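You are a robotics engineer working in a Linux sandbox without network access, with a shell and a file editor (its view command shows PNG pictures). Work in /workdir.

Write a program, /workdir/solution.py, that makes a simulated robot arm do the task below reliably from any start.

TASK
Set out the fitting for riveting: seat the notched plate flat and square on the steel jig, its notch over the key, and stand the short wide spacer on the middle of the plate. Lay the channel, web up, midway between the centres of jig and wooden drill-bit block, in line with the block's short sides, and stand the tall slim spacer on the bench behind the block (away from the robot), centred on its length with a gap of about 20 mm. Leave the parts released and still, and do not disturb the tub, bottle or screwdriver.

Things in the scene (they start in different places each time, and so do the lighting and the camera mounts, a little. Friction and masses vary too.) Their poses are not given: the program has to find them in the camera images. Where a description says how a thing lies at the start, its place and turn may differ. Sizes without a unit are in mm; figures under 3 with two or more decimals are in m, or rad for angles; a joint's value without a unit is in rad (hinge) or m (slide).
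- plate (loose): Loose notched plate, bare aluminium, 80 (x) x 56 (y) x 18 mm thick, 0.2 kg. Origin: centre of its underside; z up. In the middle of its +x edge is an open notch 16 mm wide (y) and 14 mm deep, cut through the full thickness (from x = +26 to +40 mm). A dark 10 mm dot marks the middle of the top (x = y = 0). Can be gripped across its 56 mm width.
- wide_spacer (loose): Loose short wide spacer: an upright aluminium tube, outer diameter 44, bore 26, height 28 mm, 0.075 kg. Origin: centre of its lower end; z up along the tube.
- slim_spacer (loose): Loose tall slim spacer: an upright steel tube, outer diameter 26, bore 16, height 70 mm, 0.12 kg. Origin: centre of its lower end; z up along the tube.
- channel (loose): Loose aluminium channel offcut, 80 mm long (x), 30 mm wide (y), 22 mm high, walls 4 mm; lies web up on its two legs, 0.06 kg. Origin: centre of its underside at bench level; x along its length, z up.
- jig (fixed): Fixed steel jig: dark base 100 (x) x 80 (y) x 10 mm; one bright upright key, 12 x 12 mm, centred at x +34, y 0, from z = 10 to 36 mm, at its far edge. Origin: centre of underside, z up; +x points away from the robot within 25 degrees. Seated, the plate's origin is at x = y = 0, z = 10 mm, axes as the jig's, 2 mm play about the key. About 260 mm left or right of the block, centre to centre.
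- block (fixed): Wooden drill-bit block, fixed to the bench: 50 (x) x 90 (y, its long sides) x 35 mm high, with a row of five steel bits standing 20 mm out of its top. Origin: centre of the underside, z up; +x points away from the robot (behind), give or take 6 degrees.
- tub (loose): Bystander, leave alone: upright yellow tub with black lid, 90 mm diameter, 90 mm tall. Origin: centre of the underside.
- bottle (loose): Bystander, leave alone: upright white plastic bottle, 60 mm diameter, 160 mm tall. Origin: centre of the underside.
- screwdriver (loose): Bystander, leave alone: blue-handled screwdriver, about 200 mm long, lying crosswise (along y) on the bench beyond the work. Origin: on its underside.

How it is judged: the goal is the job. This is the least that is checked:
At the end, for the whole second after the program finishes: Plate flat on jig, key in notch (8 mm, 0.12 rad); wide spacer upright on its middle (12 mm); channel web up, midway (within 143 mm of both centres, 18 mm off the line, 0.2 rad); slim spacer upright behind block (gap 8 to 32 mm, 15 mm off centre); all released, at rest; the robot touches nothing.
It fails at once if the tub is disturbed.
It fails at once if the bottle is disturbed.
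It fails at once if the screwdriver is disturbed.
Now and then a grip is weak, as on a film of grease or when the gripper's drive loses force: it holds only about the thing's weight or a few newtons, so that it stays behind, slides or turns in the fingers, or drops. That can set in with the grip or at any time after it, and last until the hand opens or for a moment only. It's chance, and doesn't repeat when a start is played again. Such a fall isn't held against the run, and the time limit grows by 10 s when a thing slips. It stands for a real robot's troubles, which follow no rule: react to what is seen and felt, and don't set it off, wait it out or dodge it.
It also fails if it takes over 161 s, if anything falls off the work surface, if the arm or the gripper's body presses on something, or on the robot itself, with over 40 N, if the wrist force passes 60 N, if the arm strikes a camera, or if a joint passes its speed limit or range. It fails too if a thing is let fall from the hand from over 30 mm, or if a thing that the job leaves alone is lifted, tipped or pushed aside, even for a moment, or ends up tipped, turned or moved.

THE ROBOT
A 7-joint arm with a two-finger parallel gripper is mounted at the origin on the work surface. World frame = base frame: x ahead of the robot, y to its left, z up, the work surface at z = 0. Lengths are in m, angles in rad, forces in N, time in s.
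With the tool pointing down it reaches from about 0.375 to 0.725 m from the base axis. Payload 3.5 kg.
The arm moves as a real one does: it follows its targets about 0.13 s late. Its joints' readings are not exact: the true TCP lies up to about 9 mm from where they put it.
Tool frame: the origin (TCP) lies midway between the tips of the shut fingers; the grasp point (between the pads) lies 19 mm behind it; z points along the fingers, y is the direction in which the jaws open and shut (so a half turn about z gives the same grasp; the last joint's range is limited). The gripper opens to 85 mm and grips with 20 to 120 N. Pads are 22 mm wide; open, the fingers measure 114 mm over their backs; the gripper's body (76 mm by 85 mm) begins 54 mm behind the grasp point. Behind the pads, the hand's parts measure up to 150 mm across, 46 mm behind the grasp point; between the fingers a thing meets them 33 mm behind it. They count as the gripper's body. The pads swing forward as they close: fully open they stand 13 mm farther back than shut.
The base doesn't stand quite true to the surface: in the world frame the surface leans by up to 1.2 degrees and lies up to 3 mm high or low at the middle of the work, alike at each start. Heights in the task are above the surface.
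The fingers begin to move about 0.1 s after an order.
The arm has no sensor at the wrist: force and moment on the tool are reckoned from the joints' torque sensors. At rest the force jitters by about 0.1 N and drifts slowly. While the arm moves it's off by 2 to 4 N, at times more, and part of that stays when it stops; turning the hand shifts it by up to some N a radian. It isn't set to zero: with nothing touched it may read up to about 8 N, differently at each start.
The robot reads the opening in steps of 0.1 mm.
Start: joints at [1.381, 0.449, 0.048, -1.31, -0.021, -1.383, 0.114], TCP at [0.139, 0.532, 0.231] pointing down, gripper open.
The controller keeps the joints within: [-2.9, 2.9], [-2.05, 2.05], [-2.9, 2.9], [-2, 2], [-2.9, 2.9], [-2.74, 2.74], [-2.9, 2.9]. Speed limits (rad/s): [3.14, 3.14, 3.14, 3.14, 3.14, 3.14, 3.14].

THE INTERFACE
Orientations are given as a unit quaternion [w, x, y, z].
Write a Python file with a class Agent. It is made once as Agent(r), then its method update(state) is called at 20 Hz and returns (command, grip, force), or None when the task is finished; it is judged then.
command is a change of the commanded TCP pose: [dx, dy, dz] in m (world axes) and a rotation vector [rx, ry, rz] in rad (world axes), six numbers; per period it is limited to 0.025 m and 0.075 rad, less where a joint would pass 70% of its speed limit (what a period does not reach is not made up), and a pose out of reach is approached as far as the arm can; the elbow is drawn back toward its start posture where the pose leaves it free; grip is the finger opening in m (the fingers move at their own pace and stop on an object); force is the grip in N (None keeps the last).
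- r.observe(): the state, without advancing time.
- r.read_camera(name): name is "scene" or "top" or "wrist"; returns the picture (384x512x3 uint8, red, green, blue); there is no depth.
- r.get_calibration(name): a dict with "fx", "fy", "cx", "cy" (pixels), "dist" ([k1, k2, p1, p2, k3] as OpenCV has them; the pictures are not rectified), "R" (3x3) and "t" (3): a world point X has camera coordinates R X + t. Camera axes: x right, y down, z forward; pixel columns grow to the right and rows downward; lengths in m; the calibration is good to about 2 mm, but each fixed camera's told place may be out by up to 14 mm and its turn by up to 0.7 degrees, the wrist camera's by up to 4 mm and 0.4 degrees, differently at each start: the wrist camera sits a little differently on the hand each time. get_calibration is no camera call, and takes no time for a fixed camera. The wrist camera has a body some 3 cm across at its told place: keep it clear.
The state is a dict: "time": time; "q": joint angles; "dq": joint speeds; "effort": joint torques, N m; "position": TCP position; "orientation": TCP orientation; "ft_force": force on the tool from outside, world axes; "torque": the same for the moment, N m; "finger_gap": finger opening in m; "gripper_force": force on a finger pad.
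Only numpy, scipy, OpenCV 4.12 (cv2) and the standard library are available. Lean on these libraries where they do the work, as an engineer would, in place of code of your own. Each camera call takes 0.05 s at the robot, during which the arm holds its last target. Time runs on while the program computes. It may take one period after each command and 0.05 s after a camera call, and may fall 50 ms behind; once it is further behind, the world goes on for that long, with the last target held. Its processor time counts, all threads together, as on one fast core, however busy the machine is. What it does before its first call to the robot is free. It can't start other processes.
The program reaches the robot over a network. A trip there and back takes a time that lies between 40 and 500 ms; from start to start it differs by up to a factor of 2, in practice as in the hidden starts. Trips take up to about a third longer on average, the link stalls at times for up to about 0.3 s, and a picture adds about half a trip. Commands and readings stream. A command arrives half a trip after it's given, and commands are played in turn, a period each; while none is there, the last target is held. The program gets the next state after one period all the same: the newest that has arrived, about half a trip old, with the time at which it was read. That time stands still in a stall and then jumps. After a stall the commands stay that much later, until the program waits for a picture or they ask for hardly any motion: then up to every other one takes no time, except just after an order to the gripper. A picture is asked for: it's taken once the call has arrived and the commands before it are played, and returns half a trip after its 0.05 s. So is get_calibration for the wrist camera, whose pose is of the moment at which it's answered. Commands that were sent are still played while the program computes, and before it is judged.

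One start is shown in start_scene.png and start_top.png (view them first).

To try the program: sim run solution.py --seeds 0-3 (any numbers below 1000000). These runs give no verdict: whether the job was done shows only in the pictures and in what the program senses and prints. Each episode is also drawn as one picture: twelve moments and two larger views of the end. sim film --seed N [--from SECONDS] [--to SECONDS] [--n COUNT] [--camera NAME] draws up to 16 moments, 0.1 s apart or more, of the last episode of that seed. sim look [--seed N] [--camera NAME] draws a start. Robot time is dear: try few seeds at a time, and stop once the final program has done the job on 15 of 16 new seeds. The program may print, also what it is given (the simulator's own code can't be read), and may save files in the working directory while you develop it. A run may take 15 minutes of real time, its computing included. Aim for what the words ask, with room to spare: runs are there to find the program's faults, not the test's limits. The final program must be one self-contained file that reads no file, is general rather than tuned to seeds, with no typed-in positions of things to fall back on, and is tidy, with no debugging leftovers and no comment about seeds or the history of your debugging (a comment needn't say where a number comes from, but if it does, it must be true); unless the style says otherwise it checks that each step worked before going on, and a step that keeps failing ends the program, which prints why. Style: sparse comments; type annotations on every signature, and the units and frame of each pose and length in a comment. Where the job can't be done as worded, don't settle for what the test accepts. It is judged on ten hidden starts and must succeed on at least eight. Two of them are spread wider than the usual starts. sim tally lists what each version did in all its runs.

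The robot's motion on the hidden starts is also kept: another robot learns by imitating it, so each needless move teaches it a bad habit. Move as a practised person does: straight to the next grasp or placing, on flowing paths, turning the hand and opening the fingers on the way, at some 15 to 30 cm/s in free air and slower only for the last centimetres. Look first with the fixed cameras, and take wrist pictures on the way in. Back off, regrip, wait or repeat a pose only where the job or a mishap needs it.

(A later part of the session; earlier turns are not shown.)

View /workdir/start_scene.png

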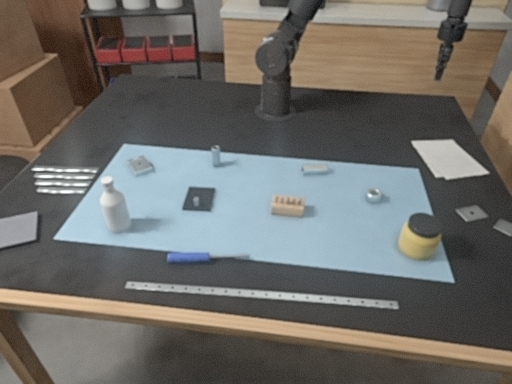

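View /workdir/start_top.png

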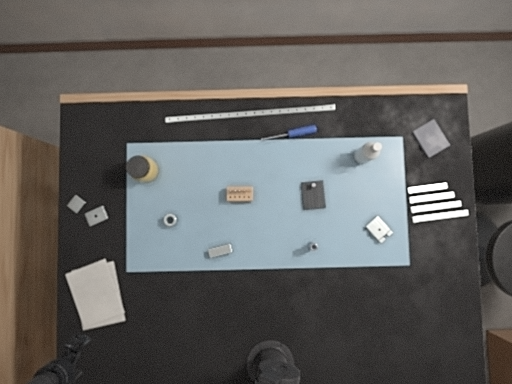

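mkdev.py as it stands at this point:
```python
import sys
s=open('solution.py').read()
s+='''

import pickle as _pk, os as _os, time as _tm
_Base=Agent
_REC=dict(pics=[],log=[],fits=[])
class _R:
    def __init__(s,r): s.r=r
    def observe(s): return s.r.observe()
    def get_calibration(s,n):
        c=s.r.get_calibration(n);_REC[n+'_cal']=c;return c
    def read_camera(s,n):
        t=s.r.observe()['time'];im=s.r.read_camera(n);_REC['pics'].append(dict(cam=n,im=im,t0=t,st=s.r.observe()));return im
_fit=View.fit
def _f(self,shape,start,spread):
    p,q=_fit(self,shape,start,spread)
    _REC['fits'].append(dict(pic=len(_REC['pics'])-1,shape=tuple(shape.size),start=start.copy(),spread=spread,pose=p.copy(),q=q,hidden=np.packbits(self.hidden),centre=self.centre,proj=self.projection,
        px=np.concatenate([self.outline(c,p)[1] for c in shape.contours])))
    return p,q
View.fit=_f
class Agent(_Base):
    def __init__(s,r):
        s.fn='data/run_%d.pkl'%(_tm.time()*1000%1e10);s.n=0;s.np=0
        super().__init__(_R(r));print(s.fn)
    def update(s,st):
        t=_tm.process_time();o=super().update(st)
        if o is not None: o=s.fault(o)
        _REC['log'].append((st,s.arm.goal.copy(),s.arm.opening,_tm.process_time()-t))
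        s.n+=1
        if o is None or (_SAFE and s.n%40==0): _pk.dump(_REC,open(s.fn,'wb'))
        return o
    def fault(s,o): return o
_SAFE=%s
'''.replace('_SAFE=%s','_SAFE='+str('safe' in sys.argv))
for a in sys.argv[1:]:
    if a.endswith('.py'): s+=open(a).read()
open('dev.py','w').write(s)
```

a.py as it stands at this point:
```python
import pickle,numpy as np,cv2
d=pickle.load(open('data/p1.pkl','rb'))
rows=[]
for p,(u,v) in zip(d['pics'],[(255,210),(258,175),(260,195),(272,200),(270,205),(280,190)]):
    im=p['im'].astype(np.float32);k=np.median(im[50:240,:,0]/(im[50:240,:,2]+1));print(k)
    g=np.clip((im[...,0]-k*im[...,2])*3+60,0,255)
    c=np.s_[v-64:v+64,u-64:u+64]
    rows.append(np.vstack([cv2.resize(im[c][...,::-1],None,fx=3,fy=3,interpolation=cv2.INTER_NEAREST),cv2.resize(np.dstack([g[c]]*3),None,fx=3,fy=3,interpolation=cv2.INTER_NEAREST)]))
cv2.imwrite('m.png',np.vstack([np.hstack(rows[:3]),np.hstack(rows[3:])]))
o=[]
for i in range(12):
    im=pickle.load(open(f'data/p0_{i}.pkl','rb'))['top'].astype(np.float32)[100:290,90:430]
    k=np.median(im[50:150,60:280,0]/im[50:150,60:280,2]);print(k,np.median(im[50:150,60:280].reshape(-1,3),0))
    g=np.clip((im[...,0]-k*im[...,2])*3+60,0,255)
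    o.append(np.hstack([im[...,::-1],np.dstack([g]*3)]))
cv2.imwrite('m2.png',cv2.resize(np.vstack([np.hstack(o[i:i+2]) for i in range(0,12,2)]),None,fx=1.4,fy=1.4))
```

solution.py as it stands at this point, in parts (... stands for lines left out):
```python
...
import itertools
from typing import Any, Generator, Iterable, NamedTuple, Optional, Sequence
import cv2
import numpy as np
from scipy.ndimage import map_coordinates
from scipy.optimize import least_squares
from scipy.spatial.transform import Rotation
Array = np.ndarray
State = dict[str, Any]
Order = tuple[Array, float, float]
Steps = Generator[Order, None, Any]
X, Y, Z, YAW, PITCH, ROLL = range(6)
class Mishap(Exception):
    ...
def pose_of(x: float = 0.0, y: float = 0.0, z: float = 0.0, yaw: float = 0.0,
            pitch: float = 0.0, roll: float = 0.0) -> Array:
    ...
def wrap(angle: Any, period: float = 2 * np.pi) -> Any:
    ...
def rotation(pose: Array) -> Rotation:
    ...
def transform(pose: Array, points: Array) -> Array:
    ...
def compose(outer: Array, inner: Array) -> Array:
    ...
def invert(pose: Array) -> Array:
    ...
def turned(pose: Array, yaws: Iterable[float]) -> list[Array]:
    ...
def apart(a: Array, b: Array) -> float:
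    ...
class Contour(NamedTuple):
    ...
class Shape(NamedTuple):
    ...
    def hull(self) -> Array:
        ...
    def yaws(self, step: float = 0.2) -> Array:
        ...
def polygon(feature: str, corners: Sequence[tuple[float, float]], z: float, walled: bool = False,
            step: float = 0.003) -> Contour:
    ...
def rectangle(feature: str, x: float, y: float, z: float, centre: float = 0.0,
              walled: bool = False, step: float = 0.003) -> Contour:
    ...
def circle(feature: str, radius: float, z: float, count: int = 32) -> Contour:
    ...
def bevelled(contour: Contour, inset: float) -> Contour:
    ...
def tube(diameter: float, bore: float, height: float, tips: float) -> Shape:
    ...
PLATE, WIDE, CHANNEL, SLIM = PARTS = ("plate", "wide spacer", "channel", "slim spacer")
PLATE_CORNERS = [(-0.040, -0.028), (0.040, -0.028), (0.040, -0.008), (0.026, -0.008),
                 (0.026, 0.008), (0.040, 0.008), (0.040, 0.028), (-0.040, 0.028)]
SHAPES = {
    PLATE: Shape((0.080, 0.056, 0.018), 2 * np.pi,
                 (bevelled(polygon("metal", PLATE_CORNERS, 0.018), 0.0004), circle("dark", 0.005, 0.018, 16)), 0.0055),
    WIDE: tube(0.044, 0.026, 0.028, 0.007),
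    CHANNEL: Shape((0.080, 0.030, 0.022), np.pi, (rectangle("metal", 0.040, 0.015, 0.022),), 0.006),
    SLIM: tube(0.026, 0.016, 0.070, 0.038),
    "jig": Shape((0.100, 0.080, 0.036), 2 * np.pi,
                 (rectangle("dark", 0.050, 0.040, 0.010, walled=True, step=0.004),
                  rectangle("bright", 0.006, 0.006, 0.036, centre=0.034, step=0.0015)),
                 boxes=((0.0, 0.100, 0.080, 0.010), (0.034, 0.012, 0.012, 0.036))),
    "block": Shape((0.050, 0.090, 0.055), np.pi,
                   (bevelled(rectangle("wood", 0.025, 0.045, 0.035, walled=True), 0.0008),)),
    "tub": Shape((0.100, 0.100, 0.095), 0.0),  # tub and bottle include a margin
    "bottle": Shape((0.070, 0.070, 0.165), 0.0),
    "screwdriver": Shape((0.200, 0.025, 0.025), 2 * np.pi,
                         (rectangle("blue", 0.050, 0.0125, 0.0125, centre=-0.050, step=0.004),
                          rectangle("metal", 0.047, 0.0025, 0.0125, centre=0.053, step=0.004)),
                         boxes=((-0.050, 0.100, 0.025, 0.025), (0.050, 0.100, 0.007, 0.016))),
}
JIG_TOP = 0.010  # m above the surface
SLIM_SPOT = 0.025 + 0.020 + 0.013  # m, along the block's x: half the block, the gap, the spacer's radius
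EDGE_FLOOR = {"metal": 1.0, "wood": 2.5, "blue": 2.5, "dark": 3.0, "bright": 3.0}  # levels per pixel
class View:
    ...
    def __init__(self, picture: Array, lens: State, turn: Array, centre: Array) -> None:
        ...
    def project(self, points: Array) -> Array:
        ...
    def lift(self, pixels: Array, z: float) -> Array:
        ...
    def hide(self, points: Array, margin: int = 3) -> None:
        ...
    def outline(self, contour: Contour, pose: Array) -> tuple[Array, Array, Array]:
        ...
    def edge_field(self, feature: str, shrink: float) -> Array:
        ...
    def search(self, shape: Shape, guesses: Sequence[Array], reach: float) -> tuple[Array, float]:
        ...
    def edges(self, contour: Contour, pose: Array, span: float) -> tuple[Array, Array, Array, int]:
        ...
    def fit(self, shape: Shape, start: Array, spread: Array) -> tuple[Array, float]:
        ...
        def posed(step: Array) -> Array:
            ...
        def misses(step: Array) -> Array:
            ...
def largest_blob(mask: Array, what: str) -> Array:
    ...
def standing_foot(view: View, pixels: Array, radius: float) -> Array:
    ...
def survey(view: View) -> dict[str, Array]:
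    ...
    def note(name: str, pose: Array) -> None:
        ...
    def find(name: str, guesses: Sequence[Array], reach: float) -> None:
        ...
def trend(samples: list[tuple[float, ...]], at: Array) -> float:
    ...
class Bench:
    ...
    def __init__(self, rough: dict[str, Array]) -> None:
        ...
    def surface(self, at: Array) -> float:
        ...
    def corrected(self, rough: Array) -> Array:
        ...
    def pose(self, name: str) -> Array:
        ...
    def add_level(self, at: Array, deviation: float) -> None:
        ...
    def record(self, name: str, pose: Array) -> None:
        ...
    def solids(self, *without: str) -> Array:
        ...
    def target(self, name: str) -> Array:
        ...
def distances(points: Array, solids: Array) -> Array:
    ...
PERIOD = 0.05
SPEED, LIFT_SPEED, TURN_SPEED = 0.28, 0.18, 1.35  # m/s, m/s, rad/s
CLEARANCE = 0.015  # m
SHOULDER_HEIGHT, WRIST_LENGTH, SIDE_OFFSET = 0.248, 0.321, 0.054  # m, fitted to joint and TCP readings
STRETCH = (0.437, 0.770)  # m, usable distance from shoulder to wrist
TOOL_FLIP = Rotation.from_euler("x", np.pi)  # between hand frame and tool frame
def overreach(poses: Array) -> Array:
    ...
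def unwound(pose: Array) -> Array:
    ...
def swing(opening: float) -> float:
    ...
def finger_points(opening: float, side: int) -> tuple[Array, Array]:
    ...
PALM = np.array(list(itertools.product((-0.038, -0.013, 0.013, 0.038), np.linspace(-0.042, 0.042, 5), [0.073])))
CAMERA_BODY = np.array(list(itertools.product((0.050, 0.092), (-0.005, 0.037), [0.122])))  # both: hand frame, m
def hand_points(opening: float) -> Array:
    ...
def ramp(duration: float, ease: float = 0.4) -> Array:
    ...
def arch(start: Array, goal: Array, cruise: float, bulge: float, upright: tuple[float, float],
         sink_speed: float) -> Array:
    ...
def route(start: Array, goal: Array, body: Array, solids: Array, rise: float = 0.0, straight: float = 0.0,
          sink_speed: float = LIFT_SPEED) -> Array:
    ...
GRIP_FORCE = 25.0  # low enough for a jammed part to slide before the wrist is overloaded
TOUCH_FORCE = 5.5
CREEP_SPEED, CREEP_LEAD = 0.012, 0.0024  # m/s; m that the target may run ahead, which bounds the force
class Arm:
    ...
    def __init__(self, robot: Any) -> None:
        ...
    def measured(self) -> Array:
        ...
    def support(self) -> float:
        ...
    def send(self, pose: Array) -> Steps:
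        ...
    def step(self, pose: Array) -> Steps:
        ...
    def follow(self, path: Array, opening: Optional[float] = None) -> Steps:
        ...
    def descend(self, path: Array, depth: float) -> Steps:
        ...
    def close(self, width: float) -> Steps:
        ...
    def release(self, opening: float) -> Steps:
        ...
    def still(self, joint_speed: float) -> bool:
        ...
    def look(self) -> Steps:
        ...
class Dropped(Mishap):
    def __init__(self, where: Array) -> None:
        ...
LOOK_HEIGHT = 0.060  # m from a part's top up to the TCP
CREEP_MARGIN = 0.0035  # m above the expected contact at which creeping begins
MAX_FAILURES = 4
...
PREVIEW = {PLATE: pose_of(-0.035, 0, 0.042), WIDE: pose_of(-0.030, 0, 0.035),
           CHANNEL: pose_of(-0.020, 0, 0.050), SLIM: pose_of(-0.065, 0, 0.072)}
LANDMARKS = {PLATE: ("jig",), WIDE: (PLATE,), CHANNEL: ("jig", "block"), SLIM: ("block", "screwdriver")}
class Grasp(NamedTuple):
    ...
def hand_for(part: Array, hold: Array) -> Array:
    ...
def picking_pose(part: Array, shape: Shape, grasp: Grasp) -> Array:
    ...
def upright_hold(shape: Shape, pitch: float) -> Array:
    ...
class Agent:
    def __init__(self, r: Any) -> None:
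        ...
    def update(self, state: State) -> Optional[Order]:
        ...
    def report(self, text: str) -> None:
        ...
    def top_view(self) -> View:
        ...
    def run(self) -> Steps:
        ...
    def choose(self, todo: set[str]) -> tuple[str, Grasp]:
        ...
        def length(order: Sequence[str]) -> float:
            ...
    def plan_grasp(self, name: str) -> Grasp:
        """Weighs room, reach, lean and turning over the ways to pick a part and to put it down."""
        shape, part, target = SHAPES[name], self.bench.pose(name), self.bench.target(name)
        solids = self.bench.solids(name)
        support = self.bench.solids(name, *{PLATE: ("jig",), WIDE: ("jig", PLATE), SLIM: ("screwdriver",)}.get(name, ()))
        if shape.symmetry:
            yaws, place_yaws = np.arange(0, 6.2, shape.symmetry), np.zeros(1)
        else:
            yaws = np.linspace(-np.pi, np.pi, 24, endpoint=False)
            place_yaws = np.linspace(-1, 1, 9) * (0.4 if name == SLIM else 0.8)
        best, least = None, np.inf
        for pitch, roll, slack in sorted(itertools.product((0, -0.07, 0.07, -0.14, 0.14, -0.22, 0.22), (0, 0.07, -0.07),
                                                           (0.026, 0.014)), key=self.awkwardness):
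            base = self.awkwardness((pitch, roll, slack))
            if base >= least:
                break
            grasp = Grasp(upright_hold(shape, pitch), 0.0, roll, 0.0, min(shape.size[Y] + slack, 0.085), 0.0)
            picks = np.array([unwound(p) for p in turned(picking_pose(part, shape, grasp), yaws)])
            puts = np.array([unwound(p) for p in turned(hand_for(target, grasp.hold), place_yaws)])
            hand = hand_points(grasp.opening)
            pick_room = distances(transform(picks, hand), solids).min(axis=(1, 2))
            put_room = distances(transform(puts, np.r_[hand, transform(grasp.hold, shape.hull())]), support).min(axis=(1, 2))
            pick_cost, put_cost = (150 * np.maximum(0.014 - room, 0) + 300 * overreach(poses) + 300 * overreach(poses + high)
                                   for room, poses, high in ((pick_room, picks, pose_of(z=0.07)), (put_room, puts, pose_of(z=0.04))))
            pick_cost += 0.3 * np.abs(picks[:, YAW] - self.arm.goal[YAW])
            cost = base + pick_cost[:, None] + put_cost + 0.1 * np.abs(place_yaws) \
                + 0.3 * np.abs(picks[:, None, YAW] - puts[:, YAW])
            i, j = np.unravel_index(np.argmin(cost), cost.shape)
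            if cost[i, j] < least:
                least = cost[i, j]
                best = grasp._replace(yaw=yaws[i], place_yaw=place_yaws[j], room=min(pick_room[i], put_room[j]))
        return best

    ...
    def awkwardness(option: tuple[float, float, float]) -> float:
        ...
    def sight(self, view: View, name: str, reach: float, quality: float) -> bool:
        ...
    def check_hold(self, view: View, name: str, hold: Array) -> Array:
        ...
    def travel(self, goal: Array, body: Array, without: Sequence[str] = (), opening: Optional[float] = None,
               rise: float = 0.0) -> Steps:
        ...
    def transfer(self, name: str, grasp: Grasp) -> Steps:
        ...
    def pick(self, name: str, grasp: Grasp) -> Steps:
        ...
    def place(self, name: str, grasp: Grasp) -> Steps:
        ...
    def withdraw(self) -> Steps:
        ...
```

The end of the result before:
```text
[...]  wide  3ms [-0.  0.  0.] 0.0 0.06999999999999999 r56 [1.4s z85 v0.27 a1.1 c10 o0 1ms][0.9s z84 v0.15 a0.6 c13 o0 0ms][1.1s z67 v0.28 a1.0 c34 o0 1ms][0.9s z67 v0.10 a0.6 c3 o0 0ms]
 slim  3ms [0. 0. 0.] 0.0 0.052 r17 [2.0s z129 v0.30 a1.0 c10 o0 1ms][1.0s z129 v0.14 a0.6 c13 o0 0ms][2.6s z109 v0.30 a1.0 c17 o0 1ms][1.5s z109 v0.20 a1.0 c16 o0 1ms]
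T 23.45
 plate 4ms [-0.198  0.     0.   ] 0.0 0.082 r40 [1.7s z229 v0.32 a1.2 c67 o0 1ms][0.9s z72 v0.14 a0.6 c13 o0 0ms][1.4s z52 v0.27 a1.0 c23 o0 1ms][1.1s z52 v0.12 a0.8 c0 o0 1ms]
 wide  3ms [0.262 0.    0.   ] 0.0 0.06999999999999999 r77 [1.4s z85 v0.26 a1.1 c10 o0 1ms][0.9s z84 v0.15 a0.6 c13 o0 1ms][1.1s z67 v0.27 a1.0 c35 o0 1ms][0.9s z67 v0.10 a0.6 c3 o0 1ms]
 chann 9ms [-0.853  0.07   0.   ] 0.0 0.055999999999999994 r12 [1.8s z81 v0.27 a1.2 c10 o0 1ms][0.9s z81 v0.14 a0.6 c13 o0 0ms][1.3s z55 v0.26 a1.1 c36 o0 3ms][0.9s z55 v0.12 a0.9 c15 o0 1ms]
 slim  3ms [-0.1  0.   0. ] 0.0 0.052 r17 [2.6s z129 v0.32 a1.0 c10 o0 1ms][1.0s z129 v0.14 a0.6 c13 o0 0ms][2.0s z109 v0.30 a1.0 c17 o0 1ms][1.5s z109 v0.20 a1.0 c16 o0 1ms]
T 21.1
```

```bash
cd /workdir; sed -i 's/150 \* np.maximum(0.014 - room, 0)/150 * np.maximum(0.011 - room, 0)/' solution.py; python3 mkdev.py safe; sim run dev.py --seeds 1-1
cat > show.py <<'E'
import pickle,sys,glob,os,numpy as np,cv2
np.set_printoptions(precision=4,suppress=True,linewidth=190)
fn=sys.argv[1] if len(sys.argv)>1 and sys.argv[1]!='-' else max(glob.glob('data/run_*'),key=os.path.getmtime)
d=pickle.load(open(fn,'rb'));o=[]
sel=[int(a) for a in sys.argv[2:]]
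for i,p in enumerate(d['pics']):
    if (sel and i not in sel) or (not sel and i==0): continue
    c=d[p['cam']+'_cal'];K=np.array([[c['fx'],0,c['cx']],[0,c['fy'],c['cy']],[0,0,1]])
    S=2 if sel else 1
    im=cv2.resize(cv2.undistort(p['im'],K,c['dist'])[...,::-1],None,fx=S,fy=S,interpolation=cv2.INTER_CUBIC)
    for f in d['fits']:
        if f['pic']==i:
            if p['cam']=='wrist': print(i,round(p['st']['time'],2),f['shape'],f['pose'],((f['pose']-f['start'])*1e3).round(1),round(f['q'],2),'Z' if f['spread'][2] else '')
            h=np.unpackbits(f['hidden']).reshape(384,512)
            for q in f['px']: cv2.circle(im,tuple(((q+.5)*S).astype(int)),0 if S<2 else 1,(0,0,255),-1)
            cs,_=cv2.findContours(h,cv2.RETR_LIST,cv2.CHAIN_APPROX_SIMPLE);cv2.drawContours(im,[c*S for c in cs],-1,(0,160,0))
    cv2.putText(im,f"{i} t={p['st']['time']:.1f}",(5,15),0,.5,(0,255,255));o.append(im)
n=2 if sel else 4
while len(o)%n:o.append(o[0]*0)
cv2.imwrite('m.png',np.vstack([np.hstack(o[i:i+n]) for i in range(0,len(o),n)]))
E
python3 show.py
```

View /workdir/m.png

```text
seed 1: ran (17.0 s, 0.44 s of it while the program computed)
  peaks (forces smoothed over 0.04 s; joint_speed as a share of its limit): {'wrist_N': 28.21, 'joint_speed': 0.18}
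  printed:
    data/run_9216428046.pkl
       6.3 s  jig not seen
       7.5 s  channel touched True 5.7
       8.0 s  channel placed True [ 0.5 -0.3  5.7 -1.1  0.   0. ]
      14.9 s  slim spacer: it has moved in the fingers
      14.9 s  giving up: it has moved in the fingers
seed 1 drawn, picture: /workdir/pics/film_16_1.png
1 run
1 2.9 (0.08, 0.03, 0.022) [ 0.453   0.3211 -0.0042  0.8743  0.      0.    ] [-1.4 -1.2 -4.2  7.   0.   0. ] 1.0 Z
1 2.9 (0.08, 0.03, 0.022) [ 0.453   0.3212 -0.0041  0.8746  0.      0.    ] [0.  0.  0.  0.3 0.  0. ] 1.0 
2 6.31 (0.08, 0.03, 0.022) [ 0.5378  0.0686  0.0452  0.0938  0.0017 -0.0005] [-0.5  0.2  0.   3.6  0.   0. ] 0.73 
2 6.31 (0.1, 0.08, 0.036) [ 0.5555  0.1939 -0.      0.0524  0.      0.    ] [ -2.5  -3.5   4.1 -24.6   0.    0. ] 0.7 Z
2 6.31 (0.1, 0.08, 0.036) [ 0.5547  0.1964 -0.0041  0.078   0.      0.    ] [-3.3 -1.   0.   1.   0.   0. ] 0.6 
2 6.31 (0.05, 0.09, 0.055) [ 0.5712 -0.0711 -0.0181  0.0951  0.      0.    ] [ -3.3  -9.1 -14.    4.3   0.    0. ] 0.9 Z
2 6.31 (0.05, 0.09, 0.055) [ 0.5727 -0.0678 -0.0124  0.0685  0.      0.    ] [  1.4   3.3   0.  -26.7   0.    0. ] 0.78 
3 8.02 (0.08, 0.03, 0.022) [ 0.5625  0.0627 -0.0045  0.0674  0.      0.    ] [ 0.5 -0.3  0.  -1.1  0.   0. ] 0.97 
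4 11.01 (0.026, 0.026, 0.07) [ 0.4057 -0.4219 -0.0169  0.      0.      0.    ] [ 0.1 -0.3  0.   0.   0.   0. ] 0.66 
5 14.86 (0.026, 0.026, 0.07) [ 0.557  -0.0692  0.059  -0.0331  0.0015  0.001 ] [-0.6 -2.2  0.   0.   0.   0. ] 0.33
```

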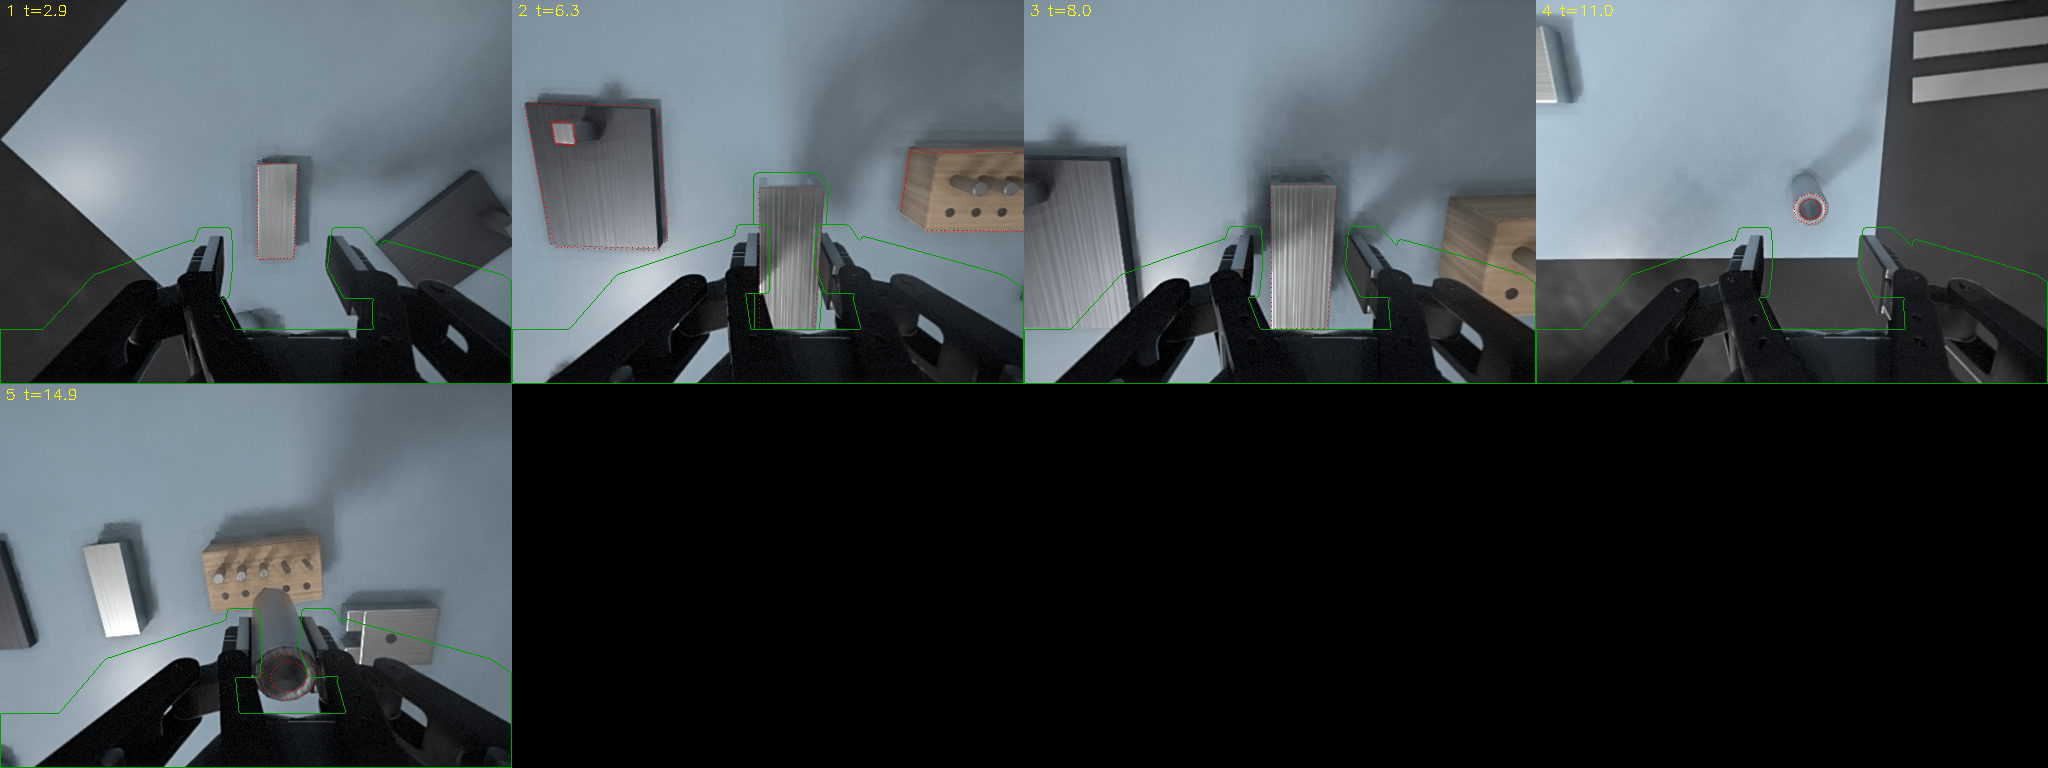

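```bash
cd /workdir; cat > a.py <<'E'
import pickle,numpy as np,cv2,glob
d=pickle.load(open(glob.glob('data/run_*')[0],'rb'))
rows=[]
for i,(u,v) in [(2,(90,170)),(5,(275,250)),(2,(280,250))]:
    im=d['pics'][i]['im'].astype(np.float32);k=.81
    g=np.clip((im[...,0]-k*im[...,2])*5+60,0,255)
    c=np.s_[v-85:v+85,u-85:u+85]
    rows.append(np.vstack([cv2.resize(im[c][...,::-1]*1.3,None,fx=3.5,fy=3.5,interpolation=cv2.INTER_CUBIC),cv2.resize(np.dstack([g[c]]*3),None,fx=3.5,fy=3.5,interpolation=cv2.INTER_CUBIC)]))
cv2.imwrite('m.png',np.hstack(rows).clip(0,255).astype(np.uint8))
for st,g,o,t in d['log'][45:150]: print(round(st['time'],2),g[2].round(4),st['position'][2].round(4),st['ft_force'][2].round(1),o,st['finger_gap'],round(st['gripper_force'],1),np.abs(st['dq']).max().round(3),round(t*1e3))
E
python3 a.py
```

View /workdir/m.png

```text
3.2 0.0591 0.0829 0.2 0.055999999999999994 0.056025 0.0 0.054 0
3.26 0.0522 0.0817 -1.3 0.055999999999999994 0.056025 0.0 0.088 0
3.31 0.0452 0.0797 -0.3 0.055999999999999994 0.056025 0.0 0.121 0
3.34 0.0383 0.0774 -1.1 0.055999999999999994 0.056025 0.0 0.156 1
3.4 0.0314 0.0719 0.4 0.055999999999999994 0.056025 0.0 0.2 0
3.45 0.0245 0.066 -0.2 0.055999999999999994 0.056025 0.0 0.265 0
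3.51 0.0177 0.0584 -0.8 0.055999999999999994 0.056025 0.0 0.29 0
3.56 0.0116 0.0515 -0.5 0.055999999999999994 0.056025 0.0 0.291 0
3.61 0.0067 0.0445 -1.8 0.055999999999999994 0.056025 0.0 0.3 0
3.65 0.0032 0.0387 -0.1 0.055999999999999994 0.056025 0.0 0.296 0
3.71 0.0012 0.0306 -1.3 0.055999999999999994 0.056025 0.0 0.294 0
3.76 0.0004 0.0238 -3.4 0.055999999999999994 0.056025 0.0 0.277 0
3.8 0.0002 0.0184 -2.0 0.055999999999999994 0.056025 0.0 0.262 0
3.85 0.0002 0.0124 -0.6 0.0 0.056025 0.0 0.218 0
3.91 0.0002 0.0069 -0.7 0.0 0.056025 0.0 0.161 0
3.95 0.0002 0.004 -1.2 0.0 0.056025 0.0 0.122 0
4.01 0.0002 0.0016 -1.9 0.0 0.056025 0.0 0.069 0
4.05 0.0002 0.0007 -1.9 0.0 0.056025 0.0 0.038 0
4.11 0.0002 0.0002 -3.1 0.0 0.05454 0.0 0.024 0
4.16 0.0002 0.0 -2.1 0.0 0.047655 0.0 0.024 0
4.21 0.0002 -0.0002 -2.6 0.0 0.04023 0.0 0.024 0
4.26 0.0002 -0.0002 0.7 0.0 0.032805 0.6 0.045 0
4.31 0.0004 -0.0003 12.0 0.0 0.02943 27.5 0.046 3
4.36 0.0014 -0.0002 9.8 0.0 0.02943 27.3 0.037 0
4.4 0.0038 -0.0003 9.0 0.0 0.02943 27.1 0.021 0
4.45 0.008 -0.0003 11.3 0.0 0.02943 27.4 0.022 0
4.51 0.0139 -0.0003 10.7 0.0 0.02943 27.4 0.023 0
4.56 0.0213 -0.0003 8.7 0.0 0.02943 27.2 0.02 0
4.61 0.0292 -0.0002 2.8 0.0 0.02943 26.3 0.021 0
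4.66 0.0365 0.0001 -3.4 0.0 0.02943 25.7 0.048 0
4.7 0.0425 0.0018 -3.3 0.0 0.02943 25.7 0.133 0
4.76 0.0467 0.0065 -1.0 0.0 0.02943 25.7 0.204 0
4.79 0.049 0.0102 -2.5 0.0 0.02943 25.7 0.229 0
4.85 0.05 0.0182 -1.3 0.0 0.02943 25.7 0.264 0
4.91 0.0502 0.0272 -3.2 0.0 0.02943 25.7 0.264 0
4.96 0.0502 0.0347 -2.1 0.0 0.02943 25.7 0.243 0
5.0 0.0502 0.0403 -1.1 0.0 0.02943 25.7 0.28 1
5.06 0.0502 0.0457 -2.5 0.0 0.02943 25.7 0.321 0
5.1 0.0502 0.0479 -0.5 0.0 0.02943 25.7 0.337 0
5.16 0.0502 0.0496 -0.3 0.0 0.02943 25.7 0.357 0
5.21 0.0502 0.0501 -1.6 0.0 0.02943 25.7 0.368 0
5.26 0.0502 0.0503 -2.4 0.0 0.02943 25.7 0.376 0
5.3 0.0502 0.0504 -0.9 0.0 0.02943 25.7 0.383 0
5.36 0.0502 0.0507 -2.3 0.0 0.02943 25.7 0.397 0
5.41 0.0502 0.0512 -1.8 0.0 0.02943 25.7 0.404 0
5.45 0.0502 0.0516 -1.6 0.0 0.02943 25.7 0.407 0
5.5 0.0502 0.0516 -2.3 0.0 0.02943 25.7 0.416 0
5.55 0.0502 0.0516 -2.1 0.0 0.02943 25.7 0.425 0
5.61 0.0502 0.0516 -2.5 0.0 0.02943 25.7 0.43 0
5.66 0.0502 0.0517 -0.3 0.0 0.02943 25.7 0.434 0
5.71 0.0502 0.0517 -3.3 0.0 0.02943 25.7 0.438 0
5.75 0.0502 0.0517 -2.2 0.0 0.02943 25.7 0.441 0
5.8 0.0502 0.0517 -3.5 0.0 0.02943 25.7 0.368 0
5.85 0.0502 0.0518 -2.4 0.0 0.02943 25.7 0.287 0
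5.91 0.0502 0.0516 -1.4 0.0 0.02943 25.7 0.198 0
5.95 0.0502 0.0514 -2.4 0.0 0.02943 25.7 0.139 0
6.0 0.0502 0.0513 -1.6 0.0 0.02943 25.7 0.098 1
6.06 0.0495 0.0509 -1.6 0.0 0.02943 25.7 0.066 97
6.42 0.0489 0.0494 -1.9 0.0 0.02943 25.7 0.008 1
6.47 0.0476 0.0493 -2.4 0.0 0.02943 25.7 0.008 0
6.52 0.0452 0.0492 -2.0 0.0 0.02943 25.7 0.006 0
6.57 0.0419 0.0491 -2.4 0.0 0.02943 25.7 0.019 1
6.61 0.0377 0.049 -2.1 0.0 0.02943 25.7 0.04 0
6.67 0.0331 0.049 -0.5 0.0 0.02943 25.7 0.114 0
6.72 0.0284 0.0492 -2.4 0.0 0.02943 25.7 0.264 0
6.76 0.0237 0.0484 -0.5 0.0 0.02943 25.7 0.302 0
6.82 0.0189 0.0457 -2.5 0.0 0.02943 25.7 0.262 0
6.87 0.0142 0.0421 -1.5 0.0 0.02943 25.7 0.212 1
6.92 0.0096 0.0379 -1.4 0.0 0.02943 25.7 0.176 0
6.97 0.0055 0.0333 -1.8 0.0 0.02943 25.7 0.146 0
7.02 0.0021 0.029 -2.3 0.0 0.02943 25.7 0.142 0
7.05 -0.0003 0.0261 -2.5 0.0 0.02943 25.7 0.211 0
7.11 -0.0016 0.0206 -1.6 0.0 0.02943 25.7 0.212 0
7.17 -0.0022 0.015 -3.5 0.0 0.02943 25.7 0.18 0
7.21 -0.0023 0.0111 -0.5 0.0 0.02943 25.7 0.169 0
7.27 -0.0023 0.0063 -1.8 0.0 0.02943 25.7 0.14 0
7.32 -0.0023 0.0031 -0.6 0.0 0.02943 25.7 0.108 0
7.37 -0.0023 0.0007 -0.5 0.0 0.02943 25.7 0.081 0
7.42 0.0003 -0.0 6.9 0.0 0.02943 26.6 0.051 0
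7.46 0.0003 -0.0001 12.8 0.05 0.02943 27.4 0.056 0
7.52 0.0003 -0.0002 24.2 0.05 0.02943 28.7 0.052 0
7.56 0.0003 -0.0002 28.6 0.05 0.02943 29.3 0.065 0
7.62 0.0003 -0.0002 22.8 0.05 0.02943 28.7 0.062 0
7.65 0.0003 -0.0001 15.0 0.05 0.02943 27.8 0.047 0
7.72 0.0003 -0.0003 0.7 0.05 0.030780000000000002 0.0 0.079 0
7.76 -0.0004 -0.0011 0.6 0.05 0.036585 0.0 0.054 49
8.06 0.0006 -0.0004 0.1 0.05 0.04995 0.0 0.014 0
8.12 0.0031 -0.0002 0.5 0.05 0.04995 0.0 0.005 0
8.16 0.0074 -0.0 0.3 0.05 0.04995 0.0 0.003 0
8.21 0.0136 0.0001 0.2 0.05 0.04995 0.0 0.012 0
8.27 0.0212 0.0004 -0.5 0.05 0.04995 0.0 0.025 0
8.32 0.0297 0.0011 -1.1 0.05 0.04995 0.0 0.045 0
8.36 0.0383 0.0023 -1.1 0.05 0.04995 0.0 0.07 0
8.42 0.047 0.0053 -2.7 0.05 0.04995 0.0 0.143 0
8.46 0.0556 0.0084 -0.9 0.05 0.04995 0.0 0.23 0
8.52 0.0643 0.0151 -2.3 0.05 0.04995 0.0 0.26 0
8.57 0.073 0.0226 -2.0 0.05 0.04995 0.0 0.291 0
8.62 0.0816 0.031 -2.3 0.05 0.04995 0.0 0.279 0
8.67 0.09 0.0395 -0.6 0.05 0.04995 0.0 0.301 0
8.72 0.0977 0.0482 -2.5 0.05 0.04995 0.0 0.326 0
8.77 0.1039 0.0574 -0.9 0.05 0.04995 0.0 0.351 0
8.82 0.1082 0.0664 -1.0 0.05 0.04995 0.0 0.371 0
8.86 0.1107 0.0736 0.6 0.052 0.04995 0.0 0.375 0
8.91 0.1117 0.0823 -1.6 0.052 0.04995 0.0 0.397 1
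8.97 0.1119 0.0919 -1.4 0.052 0.04995 0.0 0.409 0
```

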